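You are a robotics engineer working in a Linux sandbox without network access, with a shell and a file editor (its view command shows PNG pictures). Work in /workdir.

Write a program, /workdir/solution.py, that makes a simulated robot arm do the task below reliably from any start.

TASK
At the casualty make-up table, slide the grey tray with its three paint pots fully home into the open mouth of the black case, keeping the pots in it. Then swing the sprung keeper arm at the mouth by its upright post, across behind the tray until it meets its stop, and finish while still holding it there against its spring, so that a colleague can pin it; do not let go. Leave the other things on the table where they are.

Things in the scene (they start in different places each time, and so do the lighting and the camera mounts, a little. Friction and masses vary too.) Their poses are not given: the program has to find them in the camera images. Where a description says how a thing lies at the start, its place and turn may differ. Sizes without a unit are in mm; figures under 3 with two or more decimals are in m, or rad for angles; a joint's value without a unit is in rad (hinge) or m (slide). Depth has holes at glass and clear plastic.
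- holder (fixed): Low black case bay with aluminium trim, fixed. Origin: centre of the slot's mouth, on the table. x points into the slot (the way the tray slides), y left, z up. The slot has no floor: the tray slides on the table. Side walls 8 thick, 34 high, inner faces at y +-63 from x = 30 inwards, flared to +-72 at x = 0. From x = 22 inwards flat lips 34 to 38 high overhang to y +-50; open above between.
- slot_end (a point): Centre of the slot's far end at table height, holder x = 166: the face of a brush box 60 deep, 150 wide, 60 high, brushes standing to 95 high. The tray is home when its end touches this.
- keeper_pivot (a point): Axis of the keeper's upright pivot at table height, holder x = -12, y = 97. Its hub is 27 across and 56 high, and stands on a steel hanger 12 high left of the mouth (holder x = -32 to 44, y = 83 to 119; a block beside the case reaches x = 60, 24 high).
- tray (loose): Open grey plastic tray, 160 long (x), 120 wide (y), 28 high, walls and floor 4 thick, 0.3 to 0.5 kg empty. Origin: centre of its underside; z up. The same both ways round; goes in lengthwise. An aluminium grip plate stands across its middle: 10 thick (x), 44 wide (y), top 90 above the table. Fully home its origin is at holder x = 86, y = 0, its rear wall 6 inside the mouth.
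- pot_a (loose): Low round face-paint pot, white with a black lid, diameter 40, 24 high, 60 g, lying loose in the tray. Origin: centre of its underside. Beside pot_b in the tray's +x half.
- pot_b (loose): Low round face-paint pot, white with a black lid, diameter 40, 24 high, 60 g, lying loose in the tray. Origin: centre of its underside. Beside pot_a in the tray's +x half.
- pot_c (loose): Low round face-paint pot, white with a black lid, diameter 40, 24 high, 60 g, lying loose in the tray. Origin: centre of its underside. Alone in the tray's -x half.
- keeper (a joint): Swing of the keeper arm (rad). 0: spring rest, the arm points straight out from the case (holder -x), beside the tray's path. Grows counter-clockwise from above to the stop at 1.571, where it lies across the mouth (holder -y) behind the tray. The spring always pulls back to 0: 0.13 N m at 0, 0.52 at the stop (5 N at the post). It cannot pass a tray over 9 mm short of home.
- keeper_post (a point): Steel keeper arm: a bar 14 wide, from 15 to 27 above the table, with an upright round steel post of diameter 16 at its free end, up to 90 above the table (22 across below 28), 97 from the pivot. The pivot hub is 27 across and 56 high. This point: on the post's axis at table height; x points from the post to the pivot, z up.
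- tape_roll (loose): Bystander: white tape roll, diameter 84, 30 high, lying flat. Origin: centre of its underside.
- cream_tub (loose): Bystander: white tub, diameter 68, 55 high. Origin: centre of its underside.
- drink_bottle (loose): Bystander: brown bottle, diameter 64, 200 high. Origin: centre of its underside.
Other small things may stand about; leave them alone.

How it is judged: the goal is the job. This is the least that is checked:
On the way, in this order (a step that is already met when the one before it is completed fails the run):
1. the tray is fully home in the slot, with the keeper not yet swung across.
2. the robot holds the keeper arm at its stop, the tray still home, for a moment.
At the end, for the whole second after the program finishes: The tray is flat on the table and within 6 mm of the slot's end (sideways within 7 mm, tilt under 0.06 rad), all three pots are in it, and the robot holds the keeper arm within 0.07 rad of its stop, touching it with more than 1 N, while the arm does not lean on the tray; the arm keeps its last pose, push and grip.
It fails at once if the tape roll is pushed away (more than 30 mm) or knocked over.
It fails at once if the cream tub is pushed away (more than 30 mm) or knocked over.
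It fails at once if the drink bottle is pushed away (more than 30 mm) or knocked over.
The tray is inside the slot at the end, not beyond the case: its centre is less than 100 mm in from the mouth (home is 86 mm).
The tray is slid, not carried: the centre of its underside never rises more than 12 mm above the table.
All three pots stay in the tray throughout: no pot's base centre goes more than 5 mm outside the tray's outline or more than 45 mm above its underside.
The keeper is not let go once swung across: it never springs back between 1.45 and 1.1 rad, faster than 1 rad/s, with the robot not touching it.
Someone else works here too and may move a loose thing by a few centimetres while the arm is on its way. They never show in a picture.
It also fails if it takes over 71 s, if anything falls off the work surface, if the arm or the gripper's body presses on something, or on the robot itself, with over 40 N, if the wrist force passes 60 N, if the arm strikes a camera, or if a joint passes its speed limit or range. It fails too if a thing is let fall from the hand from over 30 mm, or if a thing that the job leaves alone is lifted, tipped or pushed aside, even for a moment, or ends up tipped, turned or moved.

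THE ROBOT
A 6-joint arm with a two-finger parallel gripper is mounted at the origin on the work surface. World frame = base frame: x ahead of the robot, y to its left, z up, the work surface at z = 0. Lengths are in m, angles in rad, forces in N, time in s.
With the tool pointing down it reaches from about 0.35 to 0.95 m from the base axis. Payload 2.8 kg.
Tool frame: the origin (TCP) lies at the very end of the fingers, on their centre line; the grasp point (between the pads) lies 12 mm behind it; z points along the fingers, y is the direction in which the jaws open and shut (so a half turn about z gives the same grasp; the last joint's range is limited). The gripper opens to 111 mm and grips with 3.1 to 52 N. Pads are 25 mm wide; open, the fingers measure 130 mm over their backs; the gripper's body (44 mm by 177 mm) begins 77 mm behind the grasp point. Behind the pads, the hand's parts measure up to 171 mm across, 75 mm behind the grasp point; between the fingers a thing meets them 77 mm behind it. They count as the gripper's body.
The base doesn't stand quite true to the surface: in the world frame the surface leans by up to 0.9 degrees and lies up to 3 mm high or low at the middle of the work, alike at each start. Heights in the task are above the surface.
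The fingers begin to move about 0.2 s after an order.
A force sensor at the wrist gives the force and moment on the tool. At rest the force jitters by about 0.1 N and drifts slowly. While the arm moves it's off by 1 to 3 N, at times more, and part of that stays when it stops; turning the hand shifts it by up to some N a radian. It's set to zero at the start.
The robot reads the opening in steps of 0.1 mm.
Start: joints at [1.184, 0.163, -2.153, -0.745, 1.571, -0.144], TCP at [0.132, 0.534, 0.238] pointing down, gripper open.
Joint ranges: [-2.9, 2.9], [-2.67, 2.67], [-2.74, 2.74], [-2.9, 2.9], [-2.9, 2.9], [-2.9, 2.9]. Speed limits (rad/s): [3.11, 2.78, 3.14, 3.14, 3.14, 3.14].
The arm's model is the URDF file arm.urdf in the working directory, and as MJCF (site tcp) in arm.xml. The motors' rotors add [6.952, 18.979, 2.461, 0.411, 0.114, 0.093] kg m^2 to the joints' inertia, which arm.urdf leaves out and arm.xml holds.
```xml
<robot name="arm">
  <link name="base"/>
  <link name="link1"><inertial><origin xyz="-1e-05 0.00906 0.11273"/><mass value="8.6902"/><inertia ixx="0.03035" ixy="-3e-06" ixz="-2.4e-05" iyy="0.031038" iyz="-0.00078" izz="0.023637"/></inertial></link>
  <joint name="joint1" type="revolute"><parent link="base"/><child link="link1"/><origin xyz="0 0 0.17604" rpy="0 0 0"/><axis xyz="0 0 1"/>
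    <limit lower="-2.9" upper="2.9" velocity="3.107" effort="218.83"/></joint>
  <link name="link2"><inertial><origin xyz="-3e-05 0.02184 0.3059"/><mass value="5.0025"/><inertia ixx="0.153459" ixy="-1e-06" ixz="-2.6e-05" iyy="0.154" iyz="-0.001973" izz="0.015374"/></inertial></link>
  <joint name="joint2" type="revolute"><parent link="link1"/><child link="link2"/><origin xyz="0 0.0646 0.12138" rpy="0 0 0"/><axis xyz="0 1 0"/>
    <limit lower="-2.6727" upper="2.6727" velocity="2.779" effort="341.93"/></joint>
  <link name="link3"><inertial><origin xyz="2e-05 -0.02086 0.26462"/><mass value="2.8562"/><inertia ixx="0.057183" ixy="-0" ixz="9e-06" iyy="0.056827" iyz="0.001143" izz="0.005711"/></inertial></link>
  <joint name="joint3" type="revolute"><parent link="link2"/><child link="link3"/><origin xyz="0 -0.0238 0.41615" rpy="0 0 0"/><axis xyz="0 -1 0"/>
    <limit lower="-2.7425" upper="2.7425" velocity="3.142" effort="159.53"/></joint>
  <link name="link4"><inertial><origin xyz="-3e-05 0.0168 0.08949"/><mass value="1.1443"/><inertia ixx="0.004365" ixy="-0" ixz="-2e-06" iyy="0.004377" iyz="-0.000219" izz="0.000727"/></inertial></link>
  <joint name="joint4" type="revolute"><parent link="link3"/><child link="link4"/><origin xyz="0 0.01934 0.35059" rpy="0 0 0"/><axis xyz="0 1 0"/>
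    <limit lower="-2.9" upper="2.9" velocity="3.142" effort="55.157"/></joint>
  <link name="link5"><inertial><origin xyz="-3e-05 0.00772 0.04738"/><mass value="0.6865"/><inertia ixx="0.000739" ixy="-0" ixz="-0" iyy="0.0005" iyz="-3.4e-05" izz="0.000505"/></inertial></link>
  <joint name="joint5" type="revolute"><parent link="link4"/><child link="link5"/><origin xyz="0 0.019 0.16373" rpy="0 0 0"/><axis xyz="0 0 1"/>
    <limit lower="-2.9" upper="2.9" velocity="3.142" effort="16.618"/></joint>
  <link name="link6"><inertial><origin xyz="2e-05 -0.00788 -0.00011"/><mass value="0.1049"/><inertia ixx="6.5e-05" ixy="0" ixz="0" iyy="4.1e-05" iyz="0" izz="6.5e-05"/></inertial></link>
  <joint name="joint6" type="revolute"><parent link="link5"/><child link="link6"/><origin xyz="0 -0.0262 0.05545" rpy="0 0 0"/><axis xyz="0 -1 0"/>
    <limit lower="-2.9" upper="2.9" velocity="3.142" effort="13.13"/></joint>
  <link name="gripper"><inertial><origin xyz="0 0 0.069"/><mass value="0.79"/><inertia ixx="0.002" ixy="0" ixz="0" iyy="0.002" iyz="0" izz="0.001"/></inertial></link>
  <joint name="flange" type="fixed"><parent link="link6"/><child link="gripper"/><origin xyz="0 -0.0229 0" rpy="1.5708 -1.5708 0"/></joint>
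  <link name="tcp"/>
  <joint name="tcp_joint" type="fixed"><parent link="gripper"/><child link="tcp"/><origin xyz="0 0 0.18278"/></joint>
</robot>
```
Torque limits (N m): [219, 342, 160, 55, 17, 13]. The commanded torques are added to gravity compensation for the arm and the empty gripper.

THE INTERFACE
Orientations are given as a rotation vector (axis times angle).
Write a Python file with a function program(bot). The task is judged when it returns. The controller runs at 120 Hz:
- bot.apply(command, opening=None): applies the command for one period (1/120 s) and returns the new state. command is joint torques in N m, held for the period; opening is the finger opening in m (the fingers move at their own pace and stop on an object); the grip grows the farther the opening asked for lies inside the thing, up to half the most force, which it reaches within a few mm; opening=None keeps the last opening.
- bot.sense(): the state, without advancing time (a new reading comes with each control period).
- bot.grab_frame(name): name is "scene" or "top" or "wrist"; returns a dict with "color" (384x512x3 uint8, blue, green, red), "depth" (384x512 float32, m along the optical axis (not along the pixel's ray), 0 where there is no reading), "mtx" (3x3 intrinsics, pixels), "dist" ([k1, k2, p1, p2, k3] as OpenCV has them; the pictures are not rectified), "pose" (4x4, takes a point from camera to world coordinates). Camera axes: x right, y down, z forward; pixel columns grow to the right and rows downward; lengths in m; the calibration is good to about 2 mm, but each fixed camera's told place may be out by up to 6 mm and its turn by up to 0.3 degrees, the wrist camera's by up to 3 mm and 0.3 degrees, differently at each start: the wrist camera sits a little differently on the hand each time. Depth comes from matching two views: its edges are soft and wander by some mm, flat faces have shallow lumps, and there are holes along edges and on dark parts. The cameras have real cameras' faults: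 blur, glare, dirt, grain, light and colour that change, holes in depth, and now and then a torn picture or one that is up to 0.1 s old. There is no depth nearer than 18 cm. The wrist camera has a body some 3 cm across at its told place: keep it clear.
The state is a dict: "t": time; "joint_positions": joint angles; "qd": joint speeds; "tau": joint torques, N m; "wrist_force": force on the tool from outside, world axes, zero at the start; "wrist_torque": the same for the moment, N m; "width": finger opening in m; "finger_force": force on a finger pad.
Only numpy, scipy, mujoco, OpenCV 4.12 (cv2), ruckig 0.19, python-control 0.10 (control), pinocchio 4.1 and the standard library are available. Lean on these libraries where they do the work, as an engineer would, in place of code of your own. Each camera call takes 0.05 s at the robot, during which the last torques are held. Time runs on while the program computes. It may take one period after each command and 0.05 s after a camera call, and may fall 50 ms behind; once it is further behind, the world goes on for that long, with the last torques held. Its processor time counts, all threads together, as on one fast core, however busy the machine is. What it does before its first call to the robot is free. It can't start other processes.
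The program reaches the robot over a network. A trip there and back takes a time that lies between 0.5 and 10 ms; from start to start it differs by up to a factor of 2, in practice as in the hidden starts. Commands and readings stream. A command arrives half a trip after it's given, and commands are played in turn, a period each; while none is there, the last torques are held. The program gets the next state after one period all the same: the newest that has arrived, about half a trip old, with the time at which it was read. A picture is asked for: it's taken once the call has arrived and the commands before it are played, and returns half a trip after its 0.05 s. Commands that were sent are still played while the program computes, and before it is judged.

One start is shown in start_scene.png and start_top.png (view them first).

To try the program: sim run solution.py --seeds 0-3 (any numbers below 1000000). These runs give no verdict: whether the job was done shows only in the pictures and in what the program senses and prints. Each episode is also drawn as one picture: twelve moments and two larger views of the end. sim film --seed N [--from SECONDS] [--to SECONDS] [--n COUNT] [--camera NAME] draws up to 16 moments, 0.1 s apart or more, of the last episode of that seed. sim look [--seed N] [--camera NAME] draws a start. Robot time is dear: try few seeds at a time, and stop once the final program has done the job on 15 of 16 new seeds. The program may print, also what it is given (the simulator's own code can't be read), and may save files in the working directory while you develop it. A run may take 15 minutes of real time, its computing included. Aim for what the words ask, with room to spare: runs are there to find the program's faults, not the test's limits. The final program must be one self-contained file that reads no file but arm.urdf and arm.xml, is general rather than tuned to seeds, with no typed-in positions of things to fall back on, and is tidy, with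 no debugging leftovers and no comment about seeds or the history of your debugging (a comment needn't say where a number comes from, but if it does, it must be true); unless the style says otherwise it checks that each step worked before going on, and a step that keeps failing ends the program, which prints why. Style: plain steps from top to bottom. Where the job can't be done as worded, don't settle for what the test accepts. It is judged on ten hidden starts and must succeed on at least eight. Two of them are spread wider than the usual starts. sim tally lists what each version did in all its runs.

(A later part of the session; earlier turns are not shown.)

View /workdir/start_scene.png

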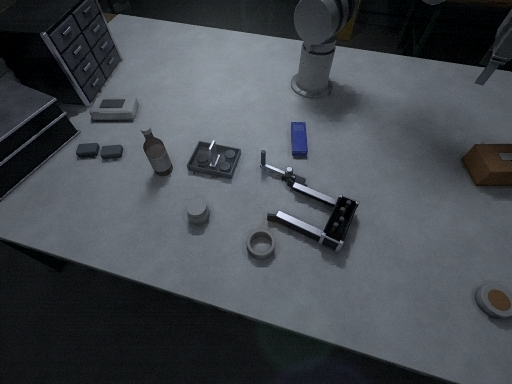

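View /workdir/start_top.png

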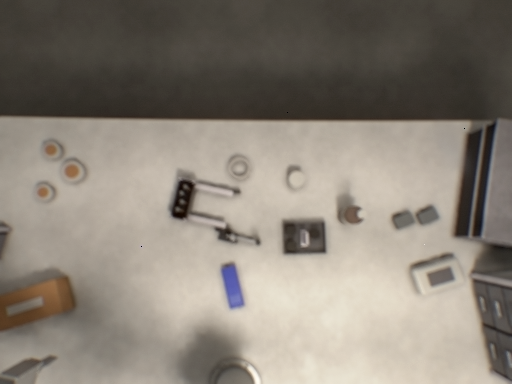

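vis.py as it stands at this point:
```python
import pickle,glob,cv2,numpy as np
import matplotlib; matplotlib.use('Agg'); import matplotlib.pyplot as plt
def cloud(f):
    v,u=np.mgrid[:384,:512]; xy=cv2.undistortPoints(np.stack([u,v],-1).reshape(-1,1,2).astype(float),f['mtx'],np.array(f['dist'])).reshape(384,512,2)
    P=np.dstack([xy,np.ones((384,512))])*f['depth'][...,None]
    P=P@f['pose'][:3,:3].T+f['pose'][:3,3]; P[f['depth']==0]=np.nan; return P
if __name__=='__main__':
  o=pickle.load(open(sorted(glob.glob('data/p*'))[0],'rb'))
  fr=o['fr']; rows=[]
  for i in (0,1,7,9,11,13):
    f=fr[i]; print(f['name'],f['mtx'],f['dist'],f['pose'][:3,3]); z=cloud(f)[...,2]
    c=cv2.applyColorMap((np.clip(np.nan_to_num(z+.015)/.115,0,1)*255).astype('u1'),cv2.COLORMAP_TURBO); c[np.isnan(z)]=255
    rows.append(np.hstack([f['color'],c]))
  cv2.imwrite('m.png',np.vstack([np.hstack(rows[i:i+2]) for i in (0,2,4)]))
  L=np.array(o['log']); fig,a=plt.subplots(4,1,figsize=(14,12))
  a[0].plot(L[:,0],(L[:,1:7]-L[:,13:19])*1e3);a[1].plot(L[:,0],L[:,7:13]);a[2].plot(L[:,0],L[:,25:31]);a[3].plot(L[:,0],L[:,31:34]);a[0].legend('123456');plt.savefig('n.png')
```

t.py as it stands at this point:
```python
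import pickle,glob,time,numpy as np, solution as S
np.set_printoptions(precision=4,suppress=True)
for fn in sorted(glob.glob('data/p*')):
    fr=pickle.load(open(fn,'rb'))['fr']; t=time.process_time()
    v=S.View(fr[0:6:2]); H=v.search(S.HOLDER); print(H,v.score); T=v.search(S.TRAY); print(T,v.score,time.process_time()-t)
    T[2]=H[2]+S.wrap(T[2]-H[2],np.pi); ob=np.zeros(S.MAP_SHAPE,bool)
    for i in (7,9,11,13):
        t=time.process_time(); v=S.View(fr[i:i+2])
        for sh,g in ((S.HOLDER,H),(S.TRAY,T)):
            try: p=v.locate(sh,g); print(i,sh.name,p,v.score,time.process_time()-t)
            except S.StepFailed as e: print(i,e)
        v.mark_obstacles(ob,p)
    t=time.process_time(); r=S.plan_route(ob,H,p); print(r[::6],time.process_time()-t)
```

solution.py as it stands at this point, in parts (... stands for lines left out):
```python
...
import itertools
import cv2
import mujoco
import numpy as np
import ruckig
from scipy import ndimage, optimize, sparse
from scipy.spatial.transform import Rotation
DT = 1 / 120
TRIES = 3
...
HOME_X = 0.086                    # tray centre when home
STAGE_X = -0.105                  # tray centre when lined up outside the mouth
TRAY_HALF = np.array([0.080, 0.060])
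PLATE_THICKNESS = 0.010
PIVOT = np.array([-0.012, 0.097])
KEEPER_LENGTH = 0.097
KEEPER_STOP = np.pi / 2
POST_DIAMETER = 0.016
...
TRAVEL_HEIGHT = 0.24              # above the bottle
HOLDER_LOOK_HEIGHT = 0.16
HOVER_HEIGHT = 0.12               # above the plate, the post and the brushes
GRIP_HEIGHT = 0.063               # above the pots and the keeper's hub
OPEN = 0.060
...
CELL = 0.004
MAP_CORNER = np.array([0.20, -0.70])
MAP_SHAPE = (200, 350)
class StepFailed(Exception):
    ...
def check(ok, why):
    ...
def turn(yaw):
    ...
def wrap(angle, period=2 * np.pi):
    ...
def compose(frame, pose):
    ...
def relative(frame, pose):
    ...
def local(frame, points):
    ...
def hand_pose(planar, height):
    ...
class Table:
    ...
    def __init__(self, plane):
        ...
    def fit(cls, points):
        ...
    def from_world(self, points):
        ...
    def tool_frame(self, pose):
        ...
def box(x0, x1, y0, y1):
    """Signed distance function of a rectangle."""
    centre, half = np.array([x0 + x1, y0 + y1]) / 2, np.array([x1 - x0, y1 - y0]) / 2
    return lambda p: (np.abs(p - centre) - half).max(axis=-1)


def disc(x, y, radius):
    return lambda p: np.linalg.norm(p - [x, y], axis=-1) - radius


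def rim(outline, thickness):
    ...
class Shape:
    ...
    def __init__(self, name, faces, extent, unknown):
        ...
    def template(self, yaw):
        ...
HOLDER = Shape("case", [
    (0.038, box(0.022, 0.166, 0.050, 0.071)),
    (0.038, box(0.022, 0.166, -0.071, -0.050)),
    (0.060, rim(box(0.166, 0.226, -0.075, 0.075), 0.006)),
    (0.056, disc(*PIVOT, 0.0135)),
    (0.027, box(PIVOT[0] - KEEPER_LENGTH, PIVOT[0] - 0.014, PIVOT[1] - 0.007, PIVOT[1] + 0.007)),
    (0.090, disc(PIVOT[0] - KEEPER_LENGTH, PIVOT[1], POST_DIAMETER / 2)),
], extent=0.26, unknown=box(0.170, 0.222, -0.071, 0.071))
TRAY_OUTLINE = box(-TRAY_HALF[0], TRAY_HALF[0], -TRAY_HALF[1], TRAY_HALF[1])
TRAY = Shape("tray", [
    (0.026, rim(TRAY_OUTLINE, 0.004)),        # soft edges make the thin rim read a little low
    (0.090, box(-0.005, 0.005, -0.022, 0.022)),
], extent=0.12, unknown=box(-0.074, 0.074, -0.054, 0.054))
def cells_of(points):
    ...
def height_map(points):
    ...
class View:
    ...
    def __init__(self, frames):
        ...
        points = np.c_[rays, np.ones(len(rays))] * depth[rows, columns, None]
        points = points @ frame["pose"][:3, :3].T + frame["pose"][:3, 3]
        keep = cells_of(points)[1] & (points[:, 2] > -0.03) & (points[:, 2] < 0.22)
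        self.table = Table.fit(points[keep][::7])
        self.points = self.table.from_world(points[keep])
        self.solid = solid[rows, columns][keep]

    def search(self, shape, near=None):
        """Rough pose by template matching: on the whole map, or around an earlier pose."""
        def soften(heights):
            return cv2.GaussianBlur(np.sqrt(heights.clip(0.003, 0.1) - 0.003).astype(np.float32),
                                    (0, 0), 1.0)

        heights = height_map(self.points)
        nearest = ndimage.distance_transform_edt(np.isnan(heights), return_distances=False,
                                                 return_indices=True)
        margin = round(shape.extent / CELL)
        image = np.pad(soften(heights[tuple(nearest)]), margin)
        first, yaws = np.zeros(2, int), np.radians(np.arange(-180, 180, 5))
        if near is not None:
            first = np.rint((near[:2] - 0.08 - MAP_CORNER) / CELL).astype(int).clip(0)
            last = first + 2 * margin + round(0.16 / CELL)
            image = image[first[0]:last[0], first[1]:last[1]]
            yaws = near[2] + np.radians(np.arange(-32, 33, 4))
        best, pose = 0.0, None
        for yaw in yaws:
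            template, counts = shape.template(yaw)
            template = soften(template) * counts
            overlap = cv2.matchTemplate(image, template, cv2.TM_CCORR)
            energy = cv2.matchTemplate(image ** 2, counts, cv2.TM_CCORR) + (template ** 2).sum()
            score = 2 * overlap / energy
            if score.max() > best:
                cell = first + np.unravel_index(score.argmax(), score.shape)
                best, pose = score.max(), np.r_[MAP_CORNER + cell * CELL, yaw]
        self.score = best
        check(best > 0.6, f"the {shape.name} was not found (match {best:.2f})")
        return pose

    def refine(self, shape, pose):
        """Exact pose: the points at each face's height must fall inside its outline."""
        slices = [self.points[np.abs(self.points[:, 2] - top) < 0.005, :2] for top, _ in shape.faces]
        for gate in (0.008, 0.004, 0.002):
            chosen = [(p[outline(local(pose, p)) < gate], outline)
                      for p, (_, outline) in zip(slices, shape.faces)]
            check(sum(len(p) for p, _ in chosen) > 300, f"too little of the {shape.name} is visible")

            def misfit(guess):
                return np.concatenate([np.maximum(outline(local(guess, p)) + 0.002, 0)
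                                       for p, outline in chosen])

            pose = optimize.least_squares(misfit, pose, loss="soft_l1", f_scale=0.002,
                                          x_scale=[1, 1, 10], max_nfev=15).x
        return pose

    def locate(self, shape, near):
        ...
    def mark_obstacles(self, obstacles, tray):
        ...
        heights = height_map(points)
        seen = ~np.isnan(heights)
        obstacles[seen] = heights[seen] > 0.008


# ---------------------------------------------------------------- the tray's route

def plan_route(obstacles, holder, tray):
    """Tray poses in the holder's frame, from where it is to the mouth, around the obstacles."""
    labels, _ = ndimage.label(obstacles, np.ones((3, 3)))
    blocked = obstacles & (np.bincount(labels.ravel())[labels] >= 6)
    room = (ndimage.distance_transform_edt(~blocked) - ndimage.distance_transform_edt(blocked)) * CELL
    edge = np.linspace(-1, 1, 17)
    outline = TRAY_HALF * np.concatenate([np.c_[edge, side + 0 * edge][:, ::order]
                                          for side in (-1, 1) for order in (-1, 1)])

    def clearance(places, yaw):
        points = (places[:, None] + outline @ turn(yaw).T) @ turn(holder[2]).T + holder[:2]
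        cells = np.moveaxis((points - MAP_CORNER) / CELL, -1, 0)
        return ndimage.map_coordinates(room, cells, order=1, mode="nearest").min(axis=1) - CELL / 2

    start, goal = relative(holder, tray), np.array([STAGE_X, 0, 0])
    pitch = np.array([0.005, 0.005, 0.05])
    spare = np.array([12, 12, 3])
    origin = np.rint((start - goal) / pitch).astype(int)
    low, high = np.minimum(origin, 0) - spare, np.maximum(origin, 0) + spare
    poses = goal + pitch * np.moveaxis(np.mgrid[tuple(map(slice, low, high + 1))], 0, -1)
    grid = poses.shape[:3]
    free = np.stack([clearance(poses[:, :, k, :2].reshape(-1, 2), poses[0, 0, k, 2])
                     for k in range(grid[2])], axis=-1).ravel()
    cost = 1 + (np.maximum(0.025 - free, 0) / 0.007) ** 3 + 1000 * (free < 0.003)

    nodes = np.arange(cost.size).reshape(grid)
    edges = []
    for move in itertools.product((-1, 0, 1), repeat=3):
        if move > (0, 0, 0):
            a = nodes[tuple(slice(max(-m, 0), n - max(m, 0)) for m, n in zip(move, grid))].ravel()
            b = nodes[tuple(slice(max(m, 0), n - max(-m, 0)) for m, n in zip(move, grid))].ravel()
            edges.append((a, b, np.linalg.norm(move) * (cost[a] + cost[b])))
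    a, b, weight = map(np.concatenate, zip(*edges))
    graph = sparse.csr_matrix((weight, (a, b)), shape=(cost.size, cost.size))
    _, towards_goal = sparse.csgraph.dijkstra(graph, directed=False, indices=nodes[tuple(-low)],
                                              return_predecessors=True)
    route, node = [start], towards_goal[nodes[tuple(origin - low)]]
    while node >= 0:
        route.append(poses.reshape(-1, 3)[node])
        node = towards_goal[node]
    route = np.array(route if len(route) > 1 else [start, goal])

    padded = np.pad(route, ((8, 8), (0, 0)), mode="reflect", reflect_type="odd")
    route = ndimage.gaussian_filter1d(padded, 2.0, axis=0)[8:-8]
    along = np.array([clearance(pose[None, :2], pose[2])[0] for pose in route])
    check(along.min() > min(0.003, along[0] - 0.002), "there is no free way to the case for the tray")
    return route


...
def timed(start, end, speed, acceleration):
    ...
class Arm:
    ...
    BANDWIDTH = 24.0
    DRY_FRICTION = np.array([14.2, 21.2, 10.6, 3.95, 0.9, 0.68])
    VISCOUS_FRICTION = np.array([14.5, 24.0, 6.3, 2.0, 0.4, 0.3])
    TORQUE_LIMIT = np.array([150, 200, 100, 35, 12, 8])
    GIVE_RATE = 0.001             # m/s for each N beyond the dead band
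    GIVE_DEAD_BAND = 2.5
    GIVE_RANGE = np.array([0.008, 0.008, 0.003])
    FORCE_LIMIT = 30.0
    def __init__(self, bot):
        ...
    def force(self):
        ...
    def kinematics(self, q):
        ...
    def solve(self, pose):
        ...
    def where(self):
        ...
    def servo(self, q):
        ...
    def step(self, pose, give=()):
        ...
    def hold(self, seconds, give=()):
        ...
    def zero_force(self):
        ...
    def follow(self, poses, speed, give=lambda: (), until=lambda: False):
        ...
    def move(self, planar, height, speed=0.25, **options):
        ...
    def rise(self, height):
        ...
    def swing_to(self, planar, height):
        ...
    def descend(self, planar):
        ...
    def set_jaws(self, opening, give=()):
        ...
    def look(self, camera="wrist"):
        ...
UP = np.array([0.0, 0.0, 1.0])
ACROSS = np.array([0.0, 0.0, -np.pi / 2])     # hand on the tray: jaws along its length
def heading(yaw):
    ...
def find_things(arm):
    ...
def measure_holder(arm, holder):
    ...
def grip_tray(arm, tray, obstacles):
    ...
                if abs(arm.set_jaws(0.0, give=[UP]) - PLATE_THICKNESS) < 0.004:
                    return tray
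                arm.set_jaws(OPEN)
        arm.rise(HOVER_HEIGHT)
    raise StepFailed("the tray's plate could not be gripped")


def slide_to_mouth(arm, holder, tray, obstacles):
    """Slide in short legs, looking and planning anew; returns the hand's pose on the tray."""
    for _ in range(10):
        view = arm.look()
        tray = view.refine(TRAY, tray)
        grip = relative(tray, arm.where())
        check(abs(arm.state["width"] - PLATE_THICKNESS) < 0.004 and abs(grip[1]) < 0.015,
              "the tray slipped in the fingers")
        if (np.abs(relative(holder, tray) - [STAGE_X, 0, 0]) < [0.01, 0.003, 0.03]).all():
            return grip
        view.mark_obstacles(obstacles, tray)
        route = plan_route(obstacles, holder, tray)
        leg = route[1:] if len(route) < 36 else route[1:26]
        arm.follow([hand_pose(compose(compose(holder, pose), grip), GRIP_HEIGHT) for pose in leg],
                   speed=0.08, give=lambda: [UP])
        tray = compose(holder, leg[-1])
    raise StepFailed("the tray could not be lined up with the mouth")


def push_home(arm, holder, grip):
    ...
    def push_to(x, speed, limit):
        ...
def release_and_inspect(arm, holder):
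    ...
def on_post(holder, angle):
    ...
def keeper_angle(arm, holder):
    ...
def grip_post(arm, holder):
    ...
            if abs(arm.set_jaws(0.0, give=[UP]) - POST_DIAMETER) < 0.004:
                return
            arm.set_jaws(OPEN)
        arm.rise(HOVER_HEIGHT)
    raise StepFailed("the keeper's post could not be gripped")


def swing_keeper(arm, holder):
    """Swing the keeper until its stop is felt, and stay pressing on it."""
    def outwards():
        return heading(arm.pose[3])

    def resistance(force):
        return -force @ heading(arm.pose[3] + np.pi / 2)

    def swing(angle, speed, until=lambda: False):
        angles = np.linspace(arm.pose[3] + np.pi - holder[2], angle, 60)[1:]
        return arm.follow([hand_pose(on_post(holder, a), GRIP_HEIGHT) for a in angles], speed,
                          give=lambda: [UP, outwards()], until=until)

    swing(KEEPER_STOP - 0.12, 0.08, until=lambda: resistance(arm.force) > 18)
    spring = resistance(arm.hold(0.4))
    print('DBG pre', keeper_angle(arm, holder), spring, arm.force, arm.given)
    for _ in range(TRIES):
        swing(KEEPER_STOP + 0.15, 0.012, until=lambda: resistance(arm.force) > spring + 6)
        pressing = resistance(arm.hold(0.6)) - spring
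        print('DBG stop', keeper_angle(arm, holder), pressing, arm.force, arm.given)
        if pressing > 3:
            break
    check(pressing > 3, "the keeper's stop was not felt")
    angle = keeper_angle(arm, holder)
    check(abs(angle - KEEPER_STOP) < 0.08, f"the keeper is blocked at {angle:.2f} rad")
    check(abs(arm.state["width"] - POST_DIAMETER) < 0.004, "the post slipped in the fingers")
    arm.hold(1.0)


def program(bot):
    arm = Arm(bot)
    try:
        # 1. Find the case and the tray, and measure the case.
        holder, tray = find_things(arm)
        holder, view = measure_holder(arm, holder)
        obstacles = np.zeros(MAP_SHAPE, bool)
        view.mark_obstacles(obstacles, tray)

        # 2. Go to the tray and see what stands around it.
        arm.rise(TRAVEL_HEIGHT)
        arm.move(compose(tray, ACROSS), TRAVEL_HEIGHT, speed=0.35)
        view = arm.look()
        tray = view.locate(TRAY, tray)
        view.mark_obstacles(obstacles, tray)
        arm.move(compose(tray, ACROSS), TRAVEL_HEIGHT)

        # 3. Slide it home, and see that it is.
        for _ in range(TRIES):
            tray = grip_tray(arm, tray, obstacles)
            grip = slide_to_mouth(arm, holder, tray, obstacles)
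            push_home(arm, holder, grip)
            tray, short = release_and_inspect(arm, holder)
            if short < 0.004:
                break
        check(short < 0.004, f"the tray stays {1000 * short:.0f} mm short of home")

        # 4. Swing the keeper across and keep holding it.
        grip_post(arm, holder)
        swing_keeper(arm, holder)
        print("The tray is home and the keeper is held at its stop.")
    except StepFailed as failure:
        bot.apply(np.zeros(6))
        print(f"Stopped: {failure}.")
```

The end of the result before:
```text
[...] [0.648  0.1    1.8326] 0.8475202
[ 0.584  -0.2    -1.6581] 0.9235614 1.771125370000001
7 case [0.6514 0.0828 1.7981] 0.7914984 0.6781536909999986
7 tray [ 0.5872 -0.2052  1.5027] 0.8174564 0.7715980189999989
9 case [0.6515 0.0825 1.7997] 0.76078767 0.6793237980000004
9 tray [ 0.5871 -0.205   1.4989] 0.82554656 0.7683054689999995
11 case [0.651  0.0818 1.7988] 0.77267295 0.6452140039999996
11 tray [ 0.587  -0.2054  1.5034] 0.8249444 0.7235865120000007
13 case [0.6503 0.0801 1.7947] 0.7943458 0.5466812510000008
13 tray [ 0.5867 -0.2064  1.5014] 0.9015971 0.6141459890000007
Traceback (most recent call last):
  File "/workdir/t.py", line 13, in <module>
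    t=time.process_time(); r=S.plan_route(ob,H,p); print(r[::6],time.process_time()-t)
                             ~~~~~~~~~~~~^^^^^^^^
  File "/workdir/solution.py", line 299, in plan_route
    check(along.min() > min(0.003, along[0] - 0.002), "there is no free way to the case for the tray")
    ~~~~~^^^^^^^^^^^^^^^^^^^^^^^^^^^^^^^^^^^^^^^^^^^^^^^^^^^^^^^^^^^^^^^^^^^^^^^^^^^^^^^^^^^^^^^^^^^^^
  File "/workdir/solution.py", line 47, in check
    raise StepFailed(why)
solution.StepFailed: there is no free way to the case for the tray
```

```bash
cd /workdir; cat > t2.py <<'E'
import pickle,glob,time,numpy as np, solution as S,cProfile
from vis import plt
fr=pickle.load(open(sorted(glob.glob('data/p*'))[1],'rb'))['fr']
H=np.array([0.6515,0.0825,1.7997]);T=np.array([0.5871,-0.205,1.4989]); ob=np.zeros(S.MAP_SHAPE,bool)
fig,a=plt.subplots(2,2,figsize=(20,14))
for i in (7,9,11,13):
    v=S.View(fr[i:i+2]); v.mark_obstacles(ob,T)
a[0,0].imshow(ob[::-1,::-1][20:160,60:300])
for ax,i in zip(a.flat[1:],(9,11,13)):
    v=S.View(fr[i:i+2]); p=S.local(H,v.points[:,:2]); h=v.points[:,2]
    k=np.zeros(len(h),bool)
    for top,_ in S.HOLDER.faces: k|=abs(h-top)<.005
    ax.scatter(*p[k].T,c=h[k],s=3,cmap='turbo'); ax.set_xlim(-.13,.24); ax.set_ylim(-.1,.13); ax.set_aspect(1)
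    g=np.stack(np.meshgrid(np.arange(-.13,.24,.0005),np.arange(-.1,.13,.0005)),-1)
    for top,o in S.HOLDER.faces: ax.contour(g[...,0],g[...,1],o(g),[0],colors='k',linewidths=.7)
plt.tight_layout();plt.savefig('n.png')
cProfile.run('S.View(fr[9:11]).locate(S.HOLDER,H)',sort='tottime')
E
python t2.py | head -20
```

View /workdir/n.png

```text
         10682 function calls (10621 primitive calls) in 0.290 seconds

   Ordered by: internal time

   ncalls  tottime  percall  cumtime  percall filename:lineno(function)
      672    0.086    0.000    0.086    0.000 {method 'reduce' of 'numpy.ufunc' objects}
       34    0.043    0.001    0.043    0.001 {matchTemplate}
      305    0.023    0.000    0.091    0.000 solution.py:112(<lambda>)
        1    0.017    0.017    0.066    0.066 solution.py:175(__init__)
        1    0.012    0.012    0.012    0.012 {undistortPoints}
        1    0.011    0.011    0.011    0.011 {method 'sort' of 'numpy.ndarray' objects}
        2    0.008    0.004    0.013    0.007 solution.py:156(cells_of)
        1    0.007    0.007    0.059    0.059 solution.py:224(refine)
       17    0.006    0.000    0.102    0.006 solution.py:129(template)
        1    0.006    0.006    0.006    0.006 solution.py:95(from_world)
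      330    0.005    0.000    0.007    0.000 solution.py:68(local)
      144    0.005    0.000    0.018    0.000 solution.py:116(<lambda>)
        1    0.003    0.003    0.010    0.010 solution.py:163(height_map)
      201    0.003    0.000    0.014    0.000 _linalg.py:2623(norm)
        1    0.003    0.003    0.006    0.006 solution.py:85(fit)
Traceback (most recent call last):
  File "/workdir/t2.py", line 17, in <module>
    cProfile.run('S.View(fr[9:11]).locate(S.HOLDER,H)',sort='tottime')
    ~~~~~~~~~~~~^^^^^^^^^^^^^^^^^^^^^^^^^^^^^^^^^^^^^^^^^^^^^^^^^^^^^^
BrokenPipeError: [Errno 32] Broken pipe
```

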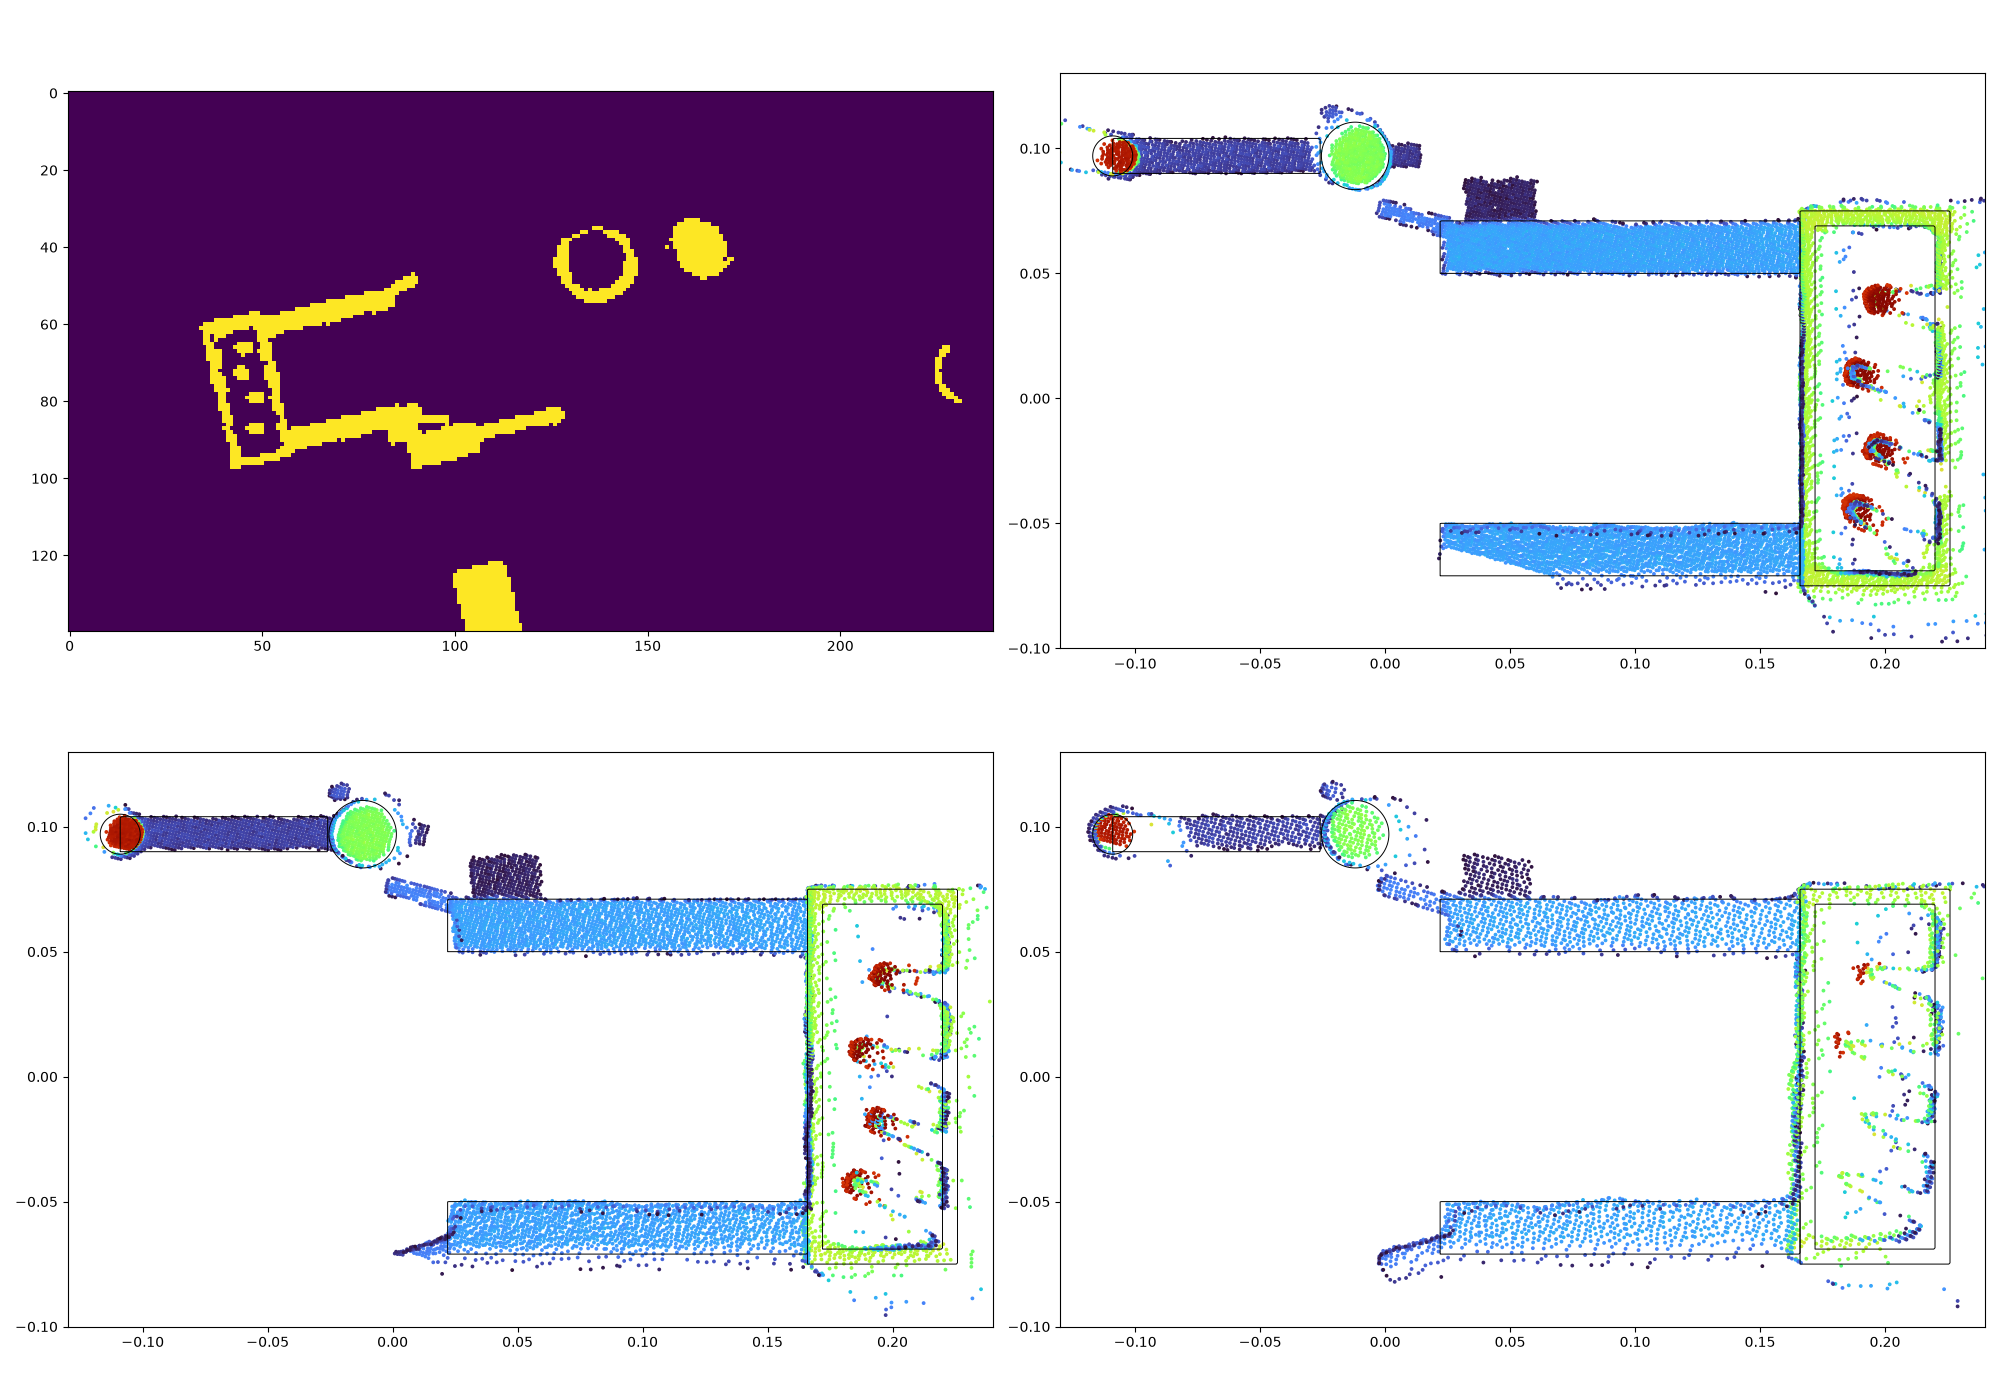

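```bash
cd /workdir; python - <<'E'
s=open('solution.py').read()
s=s.replace('''    centre, half = np.array([x0 + x1, y0 + y1]) / 2, np.array([x1 - x0, y1 - y0]) / 2
    return lambda p: (np.abs(p - centre) - half).max(axis=-1)''','''    return lambda p: np.maximum(np.abs(p[..., 0] - (x0 + x1) / 2) - (x1 - x0) / 2,
                                np.abs(p[..., 1] - (y0 + y1) / 2) - (y1 - y0) / 2)''')
s=s.replace("np.linalg.norm(p - [x, y], axis=-1) - radius","np.hypot(p[..., 0] - x, p[..., 1] - y) - radius")
s=s.replace("    arm = Arm(bot)\n","    cv2.setNumThreads(1)\n    arm = Arm(bot)\n")
open('solution.py','w').write(s)
E
cat > hook.txt <<'E'

import pickle,time
np.set_printoptions(precision=4,suppress=True,linewidth=150)
_program=program; LOG=[]; FR=[]; MARK=[]; B=[]
_servo=Arm.servo
def servo(self,q):
    _servo(self,q); s=self.state
    LOG.append(np.r_[s['t'],q,s['joint_positions'],self.force,self.given,s['width'],s['finger_force'],s['wrist_force']])
Arm.servo=servo
_vi=View.__init__
def vi(self,frames): FR.append(frames); _vi(self,frames)
View.__init__=vi
def trace(o,n,show=True):
    f=getattr(o,n) if o else globals()[n]
    def g(*a,**k):
        t=B[0].sense()['t']; r=f(*a,**k); MARK.append((n,t))
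        if n=='search': print(f'{t:.1f} search',a[1].name,r,'%.2f'%a[0].score)
        elif n=='refine': print(f'{t:.1f} refine',a[1].name,r)
        elif n=='plan_route': print(f'{t:.1f} plan',len(r),r[0]); PL.append((a[0].copy(),a[1],r))
        else: print(f'{t:.1f}',n,r if show else '')
        return r
    setattr(o,n,g) if o else globals().__setitem__(n,g)
PL=[]
trace(View,'search');trace(View,'refine');trace(None,'plan_route');trace(None,'slide_to_mouth');trace(Arm,'set_jaws');trace(None,'push_home');trace(None,'swing_keeper')
def program(bot):
    B.append(bot)
    try: _program(bot)
    finally:
        n=f'data/r{int(time.time()*100)}.pkl'; print(n); pickle.dump(dict(log=np.array(LOG),fr=FR,mark=MARK,pl=PL),open(n,'wb'))
E
cat solution.py hook.txt > dev.py; sim run dev.py --seeds 1-1
```

```text
seed 1: ran (25.87 s, 0.64 s of it while the program computed)
  peaks (forces smoothed over 0.04 s; joint_speed as a share of its limit): {'wrist_N': 3.49, 'joint_speed': 0.32}
  printed:
    0.2 search case [0.648  0.1    1.8326] 0.85
    0.5 search tray [ 0.584  -0.2    -1.5708] 0.94
    3.7 search case [0.648  0.084  1.7628] 0.74
    3.8 refine case [0.6517 0.0824 1.799 ]
    6.6 search tray [ 0.58   -0.208   1.5708] 0.84
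    6.6 refine tray [ 0.5874 -0.2072  1.5009]
    8.5 search tray [ 0.584  -0.204   1.5707] 0.69
    8.5 refine tray [ 0.5878 -0.2075  1.4999]
    11.0 search tray [ 0.56   -0.204   1.4301] 0.68
    11.0 refine tray [ 0.5635 -0.2053  1.4902]
    12.2 search tray [ 0.584  -0.204   1.4301] 0.70
    12.2 refine tray [ 0.5878 -0.2075  1.4992]
    14.6 search tray [ 0.556  -0.2     1.4293] 0.68
    14.6 refine tray [ 0.5586 -0.2047  1.4789]
    15.9 search tray [ 0.584  -0.208   1.4293] 0.65
    15.9 refine tray [ 0.5878 -0.2074  1.4992]
    18.2 search tray [ 0.56   -0.2     1.4294] 0.69
    18.2 refine tray [ 0.5629 -0.2053  1.4878]
    19.5 search tray [ 0.568  -0.204   1.3596] 0.69
    19.5 refine tray [ 0.5728 -0.2063  1.4986]
    20.4 search tray [ 0.58   -0.204   1.4288] 0.75
    20.4 refine tray [ 0.5877 -0.2075  1.5002]
    21.3 search tray [ 0.58  -0.204  1.57 ] 0.68
    21.3 refine tray [ 0.5878 -0.2074  1.5   ]
    23.7 search tray [ 0.556  -0.2     1.4302] 0.68
    23.7 refine tray [ 0.5586 -0.2047  1.48  ]
    Stopped: the tray's plate could not be gripped.
    data/r179921507825.pkl
seed 1 drawn, picture: /workdir/pics/film_3_1.png
1 run
```

```bash
cd /workdir; cat > t3.py <<'E'
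import pickle,glob,sys,numpy as np,cv2, solution as S
from vis import *
o=pickle.load(open(sorted(glob.glob('data/r*'))[-1],'rb')); rows=[]
for i in map(int,sys.argv[1:]):
    f=o['fr'][i][-1]; z=cloud(f)[...,2]
    c=cv2.applyColorMap((np.clip(np.nan_to_num(z+.015)/.115,0,1)*255).astype('u1'),cv2.COLORMAP_TURBO); c[np.isnan(z)]=255
    v=S.View(o['fr'][i]); h=S.height_map(v.points); r,cc=np.rint((f['pose'][:2,3]-[.08,0]-S.MAP_CORNER)/S.CELL).astype(int); h=h[max(r-48,0):r+48,cc-48:cc+48][::-1,::-1]
    g=cv2.applyColorMap((np.clip(np.nan_to_num(h+.015)/.115,0,1)*255).astype('u1'),cv2.COLORMAP_TURBO); g[np.isnan(h)]=255
    rows.append(np.hstack([f['color'],c,cv2.resize(g,(384,384),interpolation=0)]))
cv2.imwrite('m.png',np.vstack(rows))
E
python t3.py 1 2 3 4
```

View /workdir/m.png

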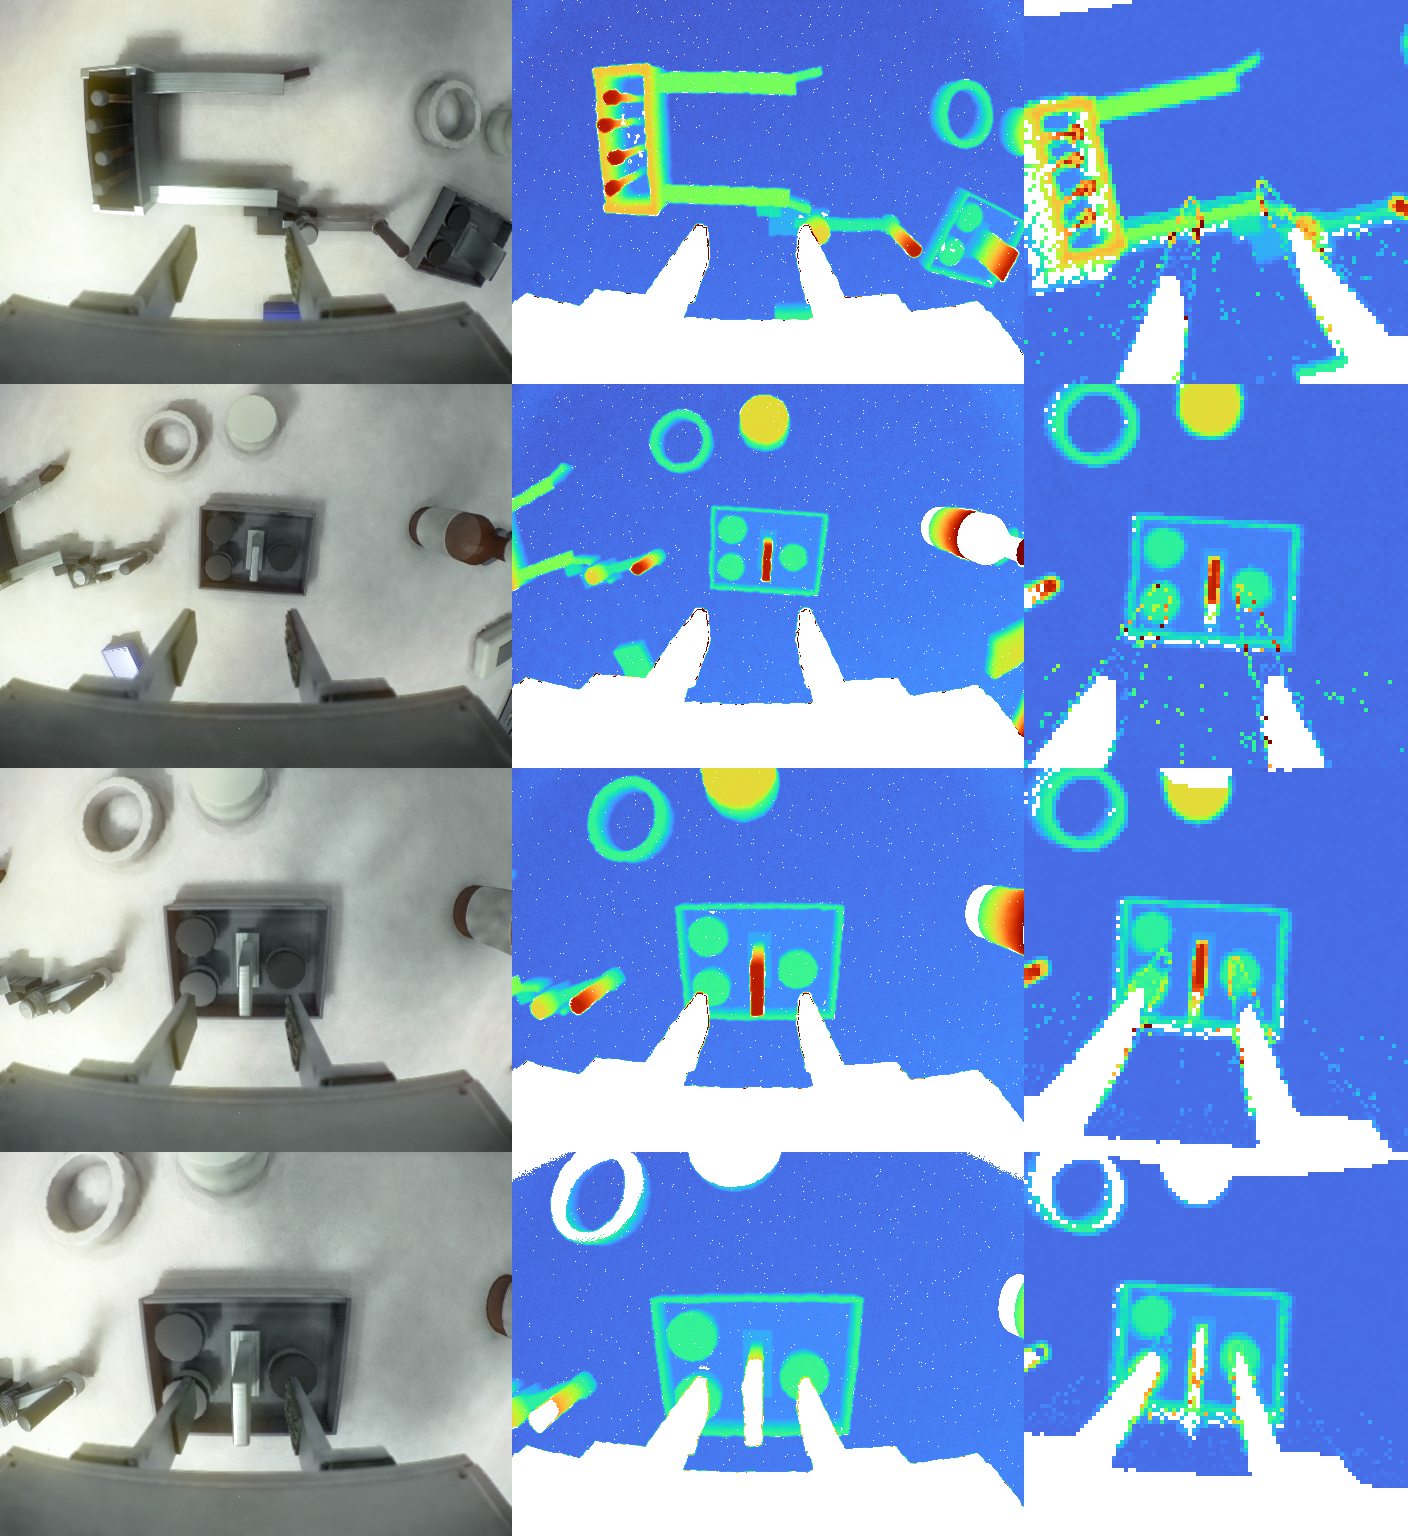

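```bash
cd /workdir; python - <<'E'
s=open('solution.py').read()
a=s.index("    def search("); b=s.index("    def refine(")
s=s[:a]+'''    def search(self, shape, near=None):
        """Rough pose by template matching: on the whole map, or around an earlier pose."""
        def soften(image):
            return cv2.GaussianBlur(image.astype(np.float32), (0, 0), 0.8)

        def relief(heights):
            return np.sqrt(heights.clip(0.005, 0.06) - 0.005)

        margin = round(shape.extent / CELL)
        heights = np.pad(height_map(self.points[self.solid]), margin, constant_values=np.nan)
        first, yaws = np.zeros(2, int), np.radians(np.arange(-180, 180, 4))
        if near is not None:
            first = np.rint((near[:2] - 0.08 - MAP_CORNER) / CELL).astype(int).clip(0)
            last = first + 2 * margin + round(0.16 / CELL)
            heights = heights[first[0]:last[0], first[1]:last[1]]
            yaws = near[2] + np.radians(np.arange(-33, 34, 3))
        seen = soften(~np.isnan(heights))
        image = soften(relief(np.nan_to_num(heights))) / (seen + 1e-3)
        weight = 0.1 + 0.9 * seen             # an unseen cell says little against a match
        best, pose = 0.0, None
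        for yaw in yaws:
            template, counts = shape.template(yaw)
            template = soften(relief(template)) * counts
            overlap = cv2.matchTemplate(seen * image, template, cv2.TM_CCORR)
            energy = (cv2.matchTemplate(seen * image ** 2, counts, cv2.TM_CCORR)
                      + cv2.matchTemplate(weight, template ** 2, cv2.TM_CCORR))
            score = 2 * overlap / energy
            if score.max() > best:
                cell = first + np.unravel_index(score.argmax(), score.shape)
                best, pose = score.max(), np.r_[MAP_CORNER + cell * CELL, yaw]
        self.score = best
        check(best > 0.6, f"the {shape.name} was not found (match {best:.2f})")
        return pose

'''+s[b:]
open('solution.py','w').write(s)
E
sed -i 's/t=time.process_time(); r=S.plan.*//' t.py; python t.py
cat > t4.py <<'E'
import pickle,glob,sys,numpy as np, solution as S
np.set_printoptions(precision=4,suppress=True)
o=pickle.load(open(sorted(glob.glob('data/r*'))[0],'rb'))
v=S.View(o['fr'][0]); print(v.search(S.HOLDER),v.score,v.search(S.TRAY),v.score)
for f in o['fr'][1:]:
    v=S.View(f); p=v.search(S.TRAY,np.array([.57,-.19,1.4])); print(p,v.score,v.refine(S.TRAY,p))
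E
python t4.py
```

```text
[0.576  0.124  1.3265] 0.89261883
[ 0.64   -0.18   -1.9548] 0.8663186 1.888841827
7 case [0.5721 0.1163 1.3658] 0.9045227 0.5455956909999999
7 tray [ 0.6314 -0.1771  1.2096] 0.87541205 0.6326859890000001
9 case [0.5722 0.1166 1.3676] 0.9021265 0.5942396400000001
9 tray [ 0.6308 -0.1754  1.2176] 0.8778616 0.6804866859999996
11 case [0.572  0.1152 1.3684] 0.91834974 0.6178392329999998
11 tray [ 0.6315 -0.1772  1.2141] 0.8832993 0.7463556379999998
13 case [0.572  0.113  1.3702] 0.9153753 0.6379462240000002
13 tray [ 0.6319 -0.1788  1.2159] 0.9074393 0.7521078150000005
[0.648  0.092  1.8151] 0.9116452
[ 0.584  -0.2    -1.6755] 0.92538434 1.7444861079999994
7 case [0.6514 0.0828 1.7981] 0.9020604 0.5052934190000009
7 tray [ 0.5872 -0.2051  1.5027] 0.88202107 0.5784404839999997
9 case [0.6515 0.0825 1.7997] 0.90178883 0.5309142829999995
9 tray [ 0.5871 -0.205   1.4989] 0.8856072 0.6188720819999993
11 case [0.651  0.0818 1.7989] 0.9099998 0.5555338989999985
11 tray [ 0.587  -0.2054  1.5034] 0.8917722 0.6350723809999987
13 case [0.6503 0.0801 1.7954] 0.90358144 0.530490155999999
13 tray [ 0.5867 -0.2064  1.5014] 0.90080255 0.6153289419999997
[0.648  0.092  1.8151] 0.91229546 [ 0.584  -0.2    -1.6755] 0.91265935
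[ 0.588  -0.204   1.5047] 0.87433976 [ 0.5877 -0.2054  1.5027]
[ 0.588  -0.208   1.5047] 0.8963746 [ 0.5874 -0.2072  1.5009]
[ 0.588  -0.208   1.5571] 0.8953373 [ 0.5878 -0.2075  1.4999]
[ 0.588  -0.208   1.5571] 0.78419656 [ 0.5878 -0.2072  1.4993]
[ 0.588  -0.208   1.5571] 0.89999306 [ 0.5878 -0.2075  1.4992]
[ 0.588  -0.208   1.5571] 0.789209 [ 0.5878 -0.2073  1.4994]
[ 0.588  -0.208   1.5571] 0.8941563 [ 0.5878 -0.2074  1.4992]
[ 0.588  -0.208   1.5571] 0.787128 [ 0.5878 -0.2073  1.4988]
[ 0.588  -0.208   1.5571] 0.8917294 [ 0.5878 -0.2075  1.4991]
[ 0.588  -0.208   1.5571] 0.8888674 [ 0.5877 -0.2075  1.5002]
[ 0.588  -0.208   1.5571] 0.8921441 [ 0.5878 -0.2074  1.5   ]
[ 0.588  -0.208   1.5571] 0.78610826 [ 0.5878 -0.2073  1.4993]
```

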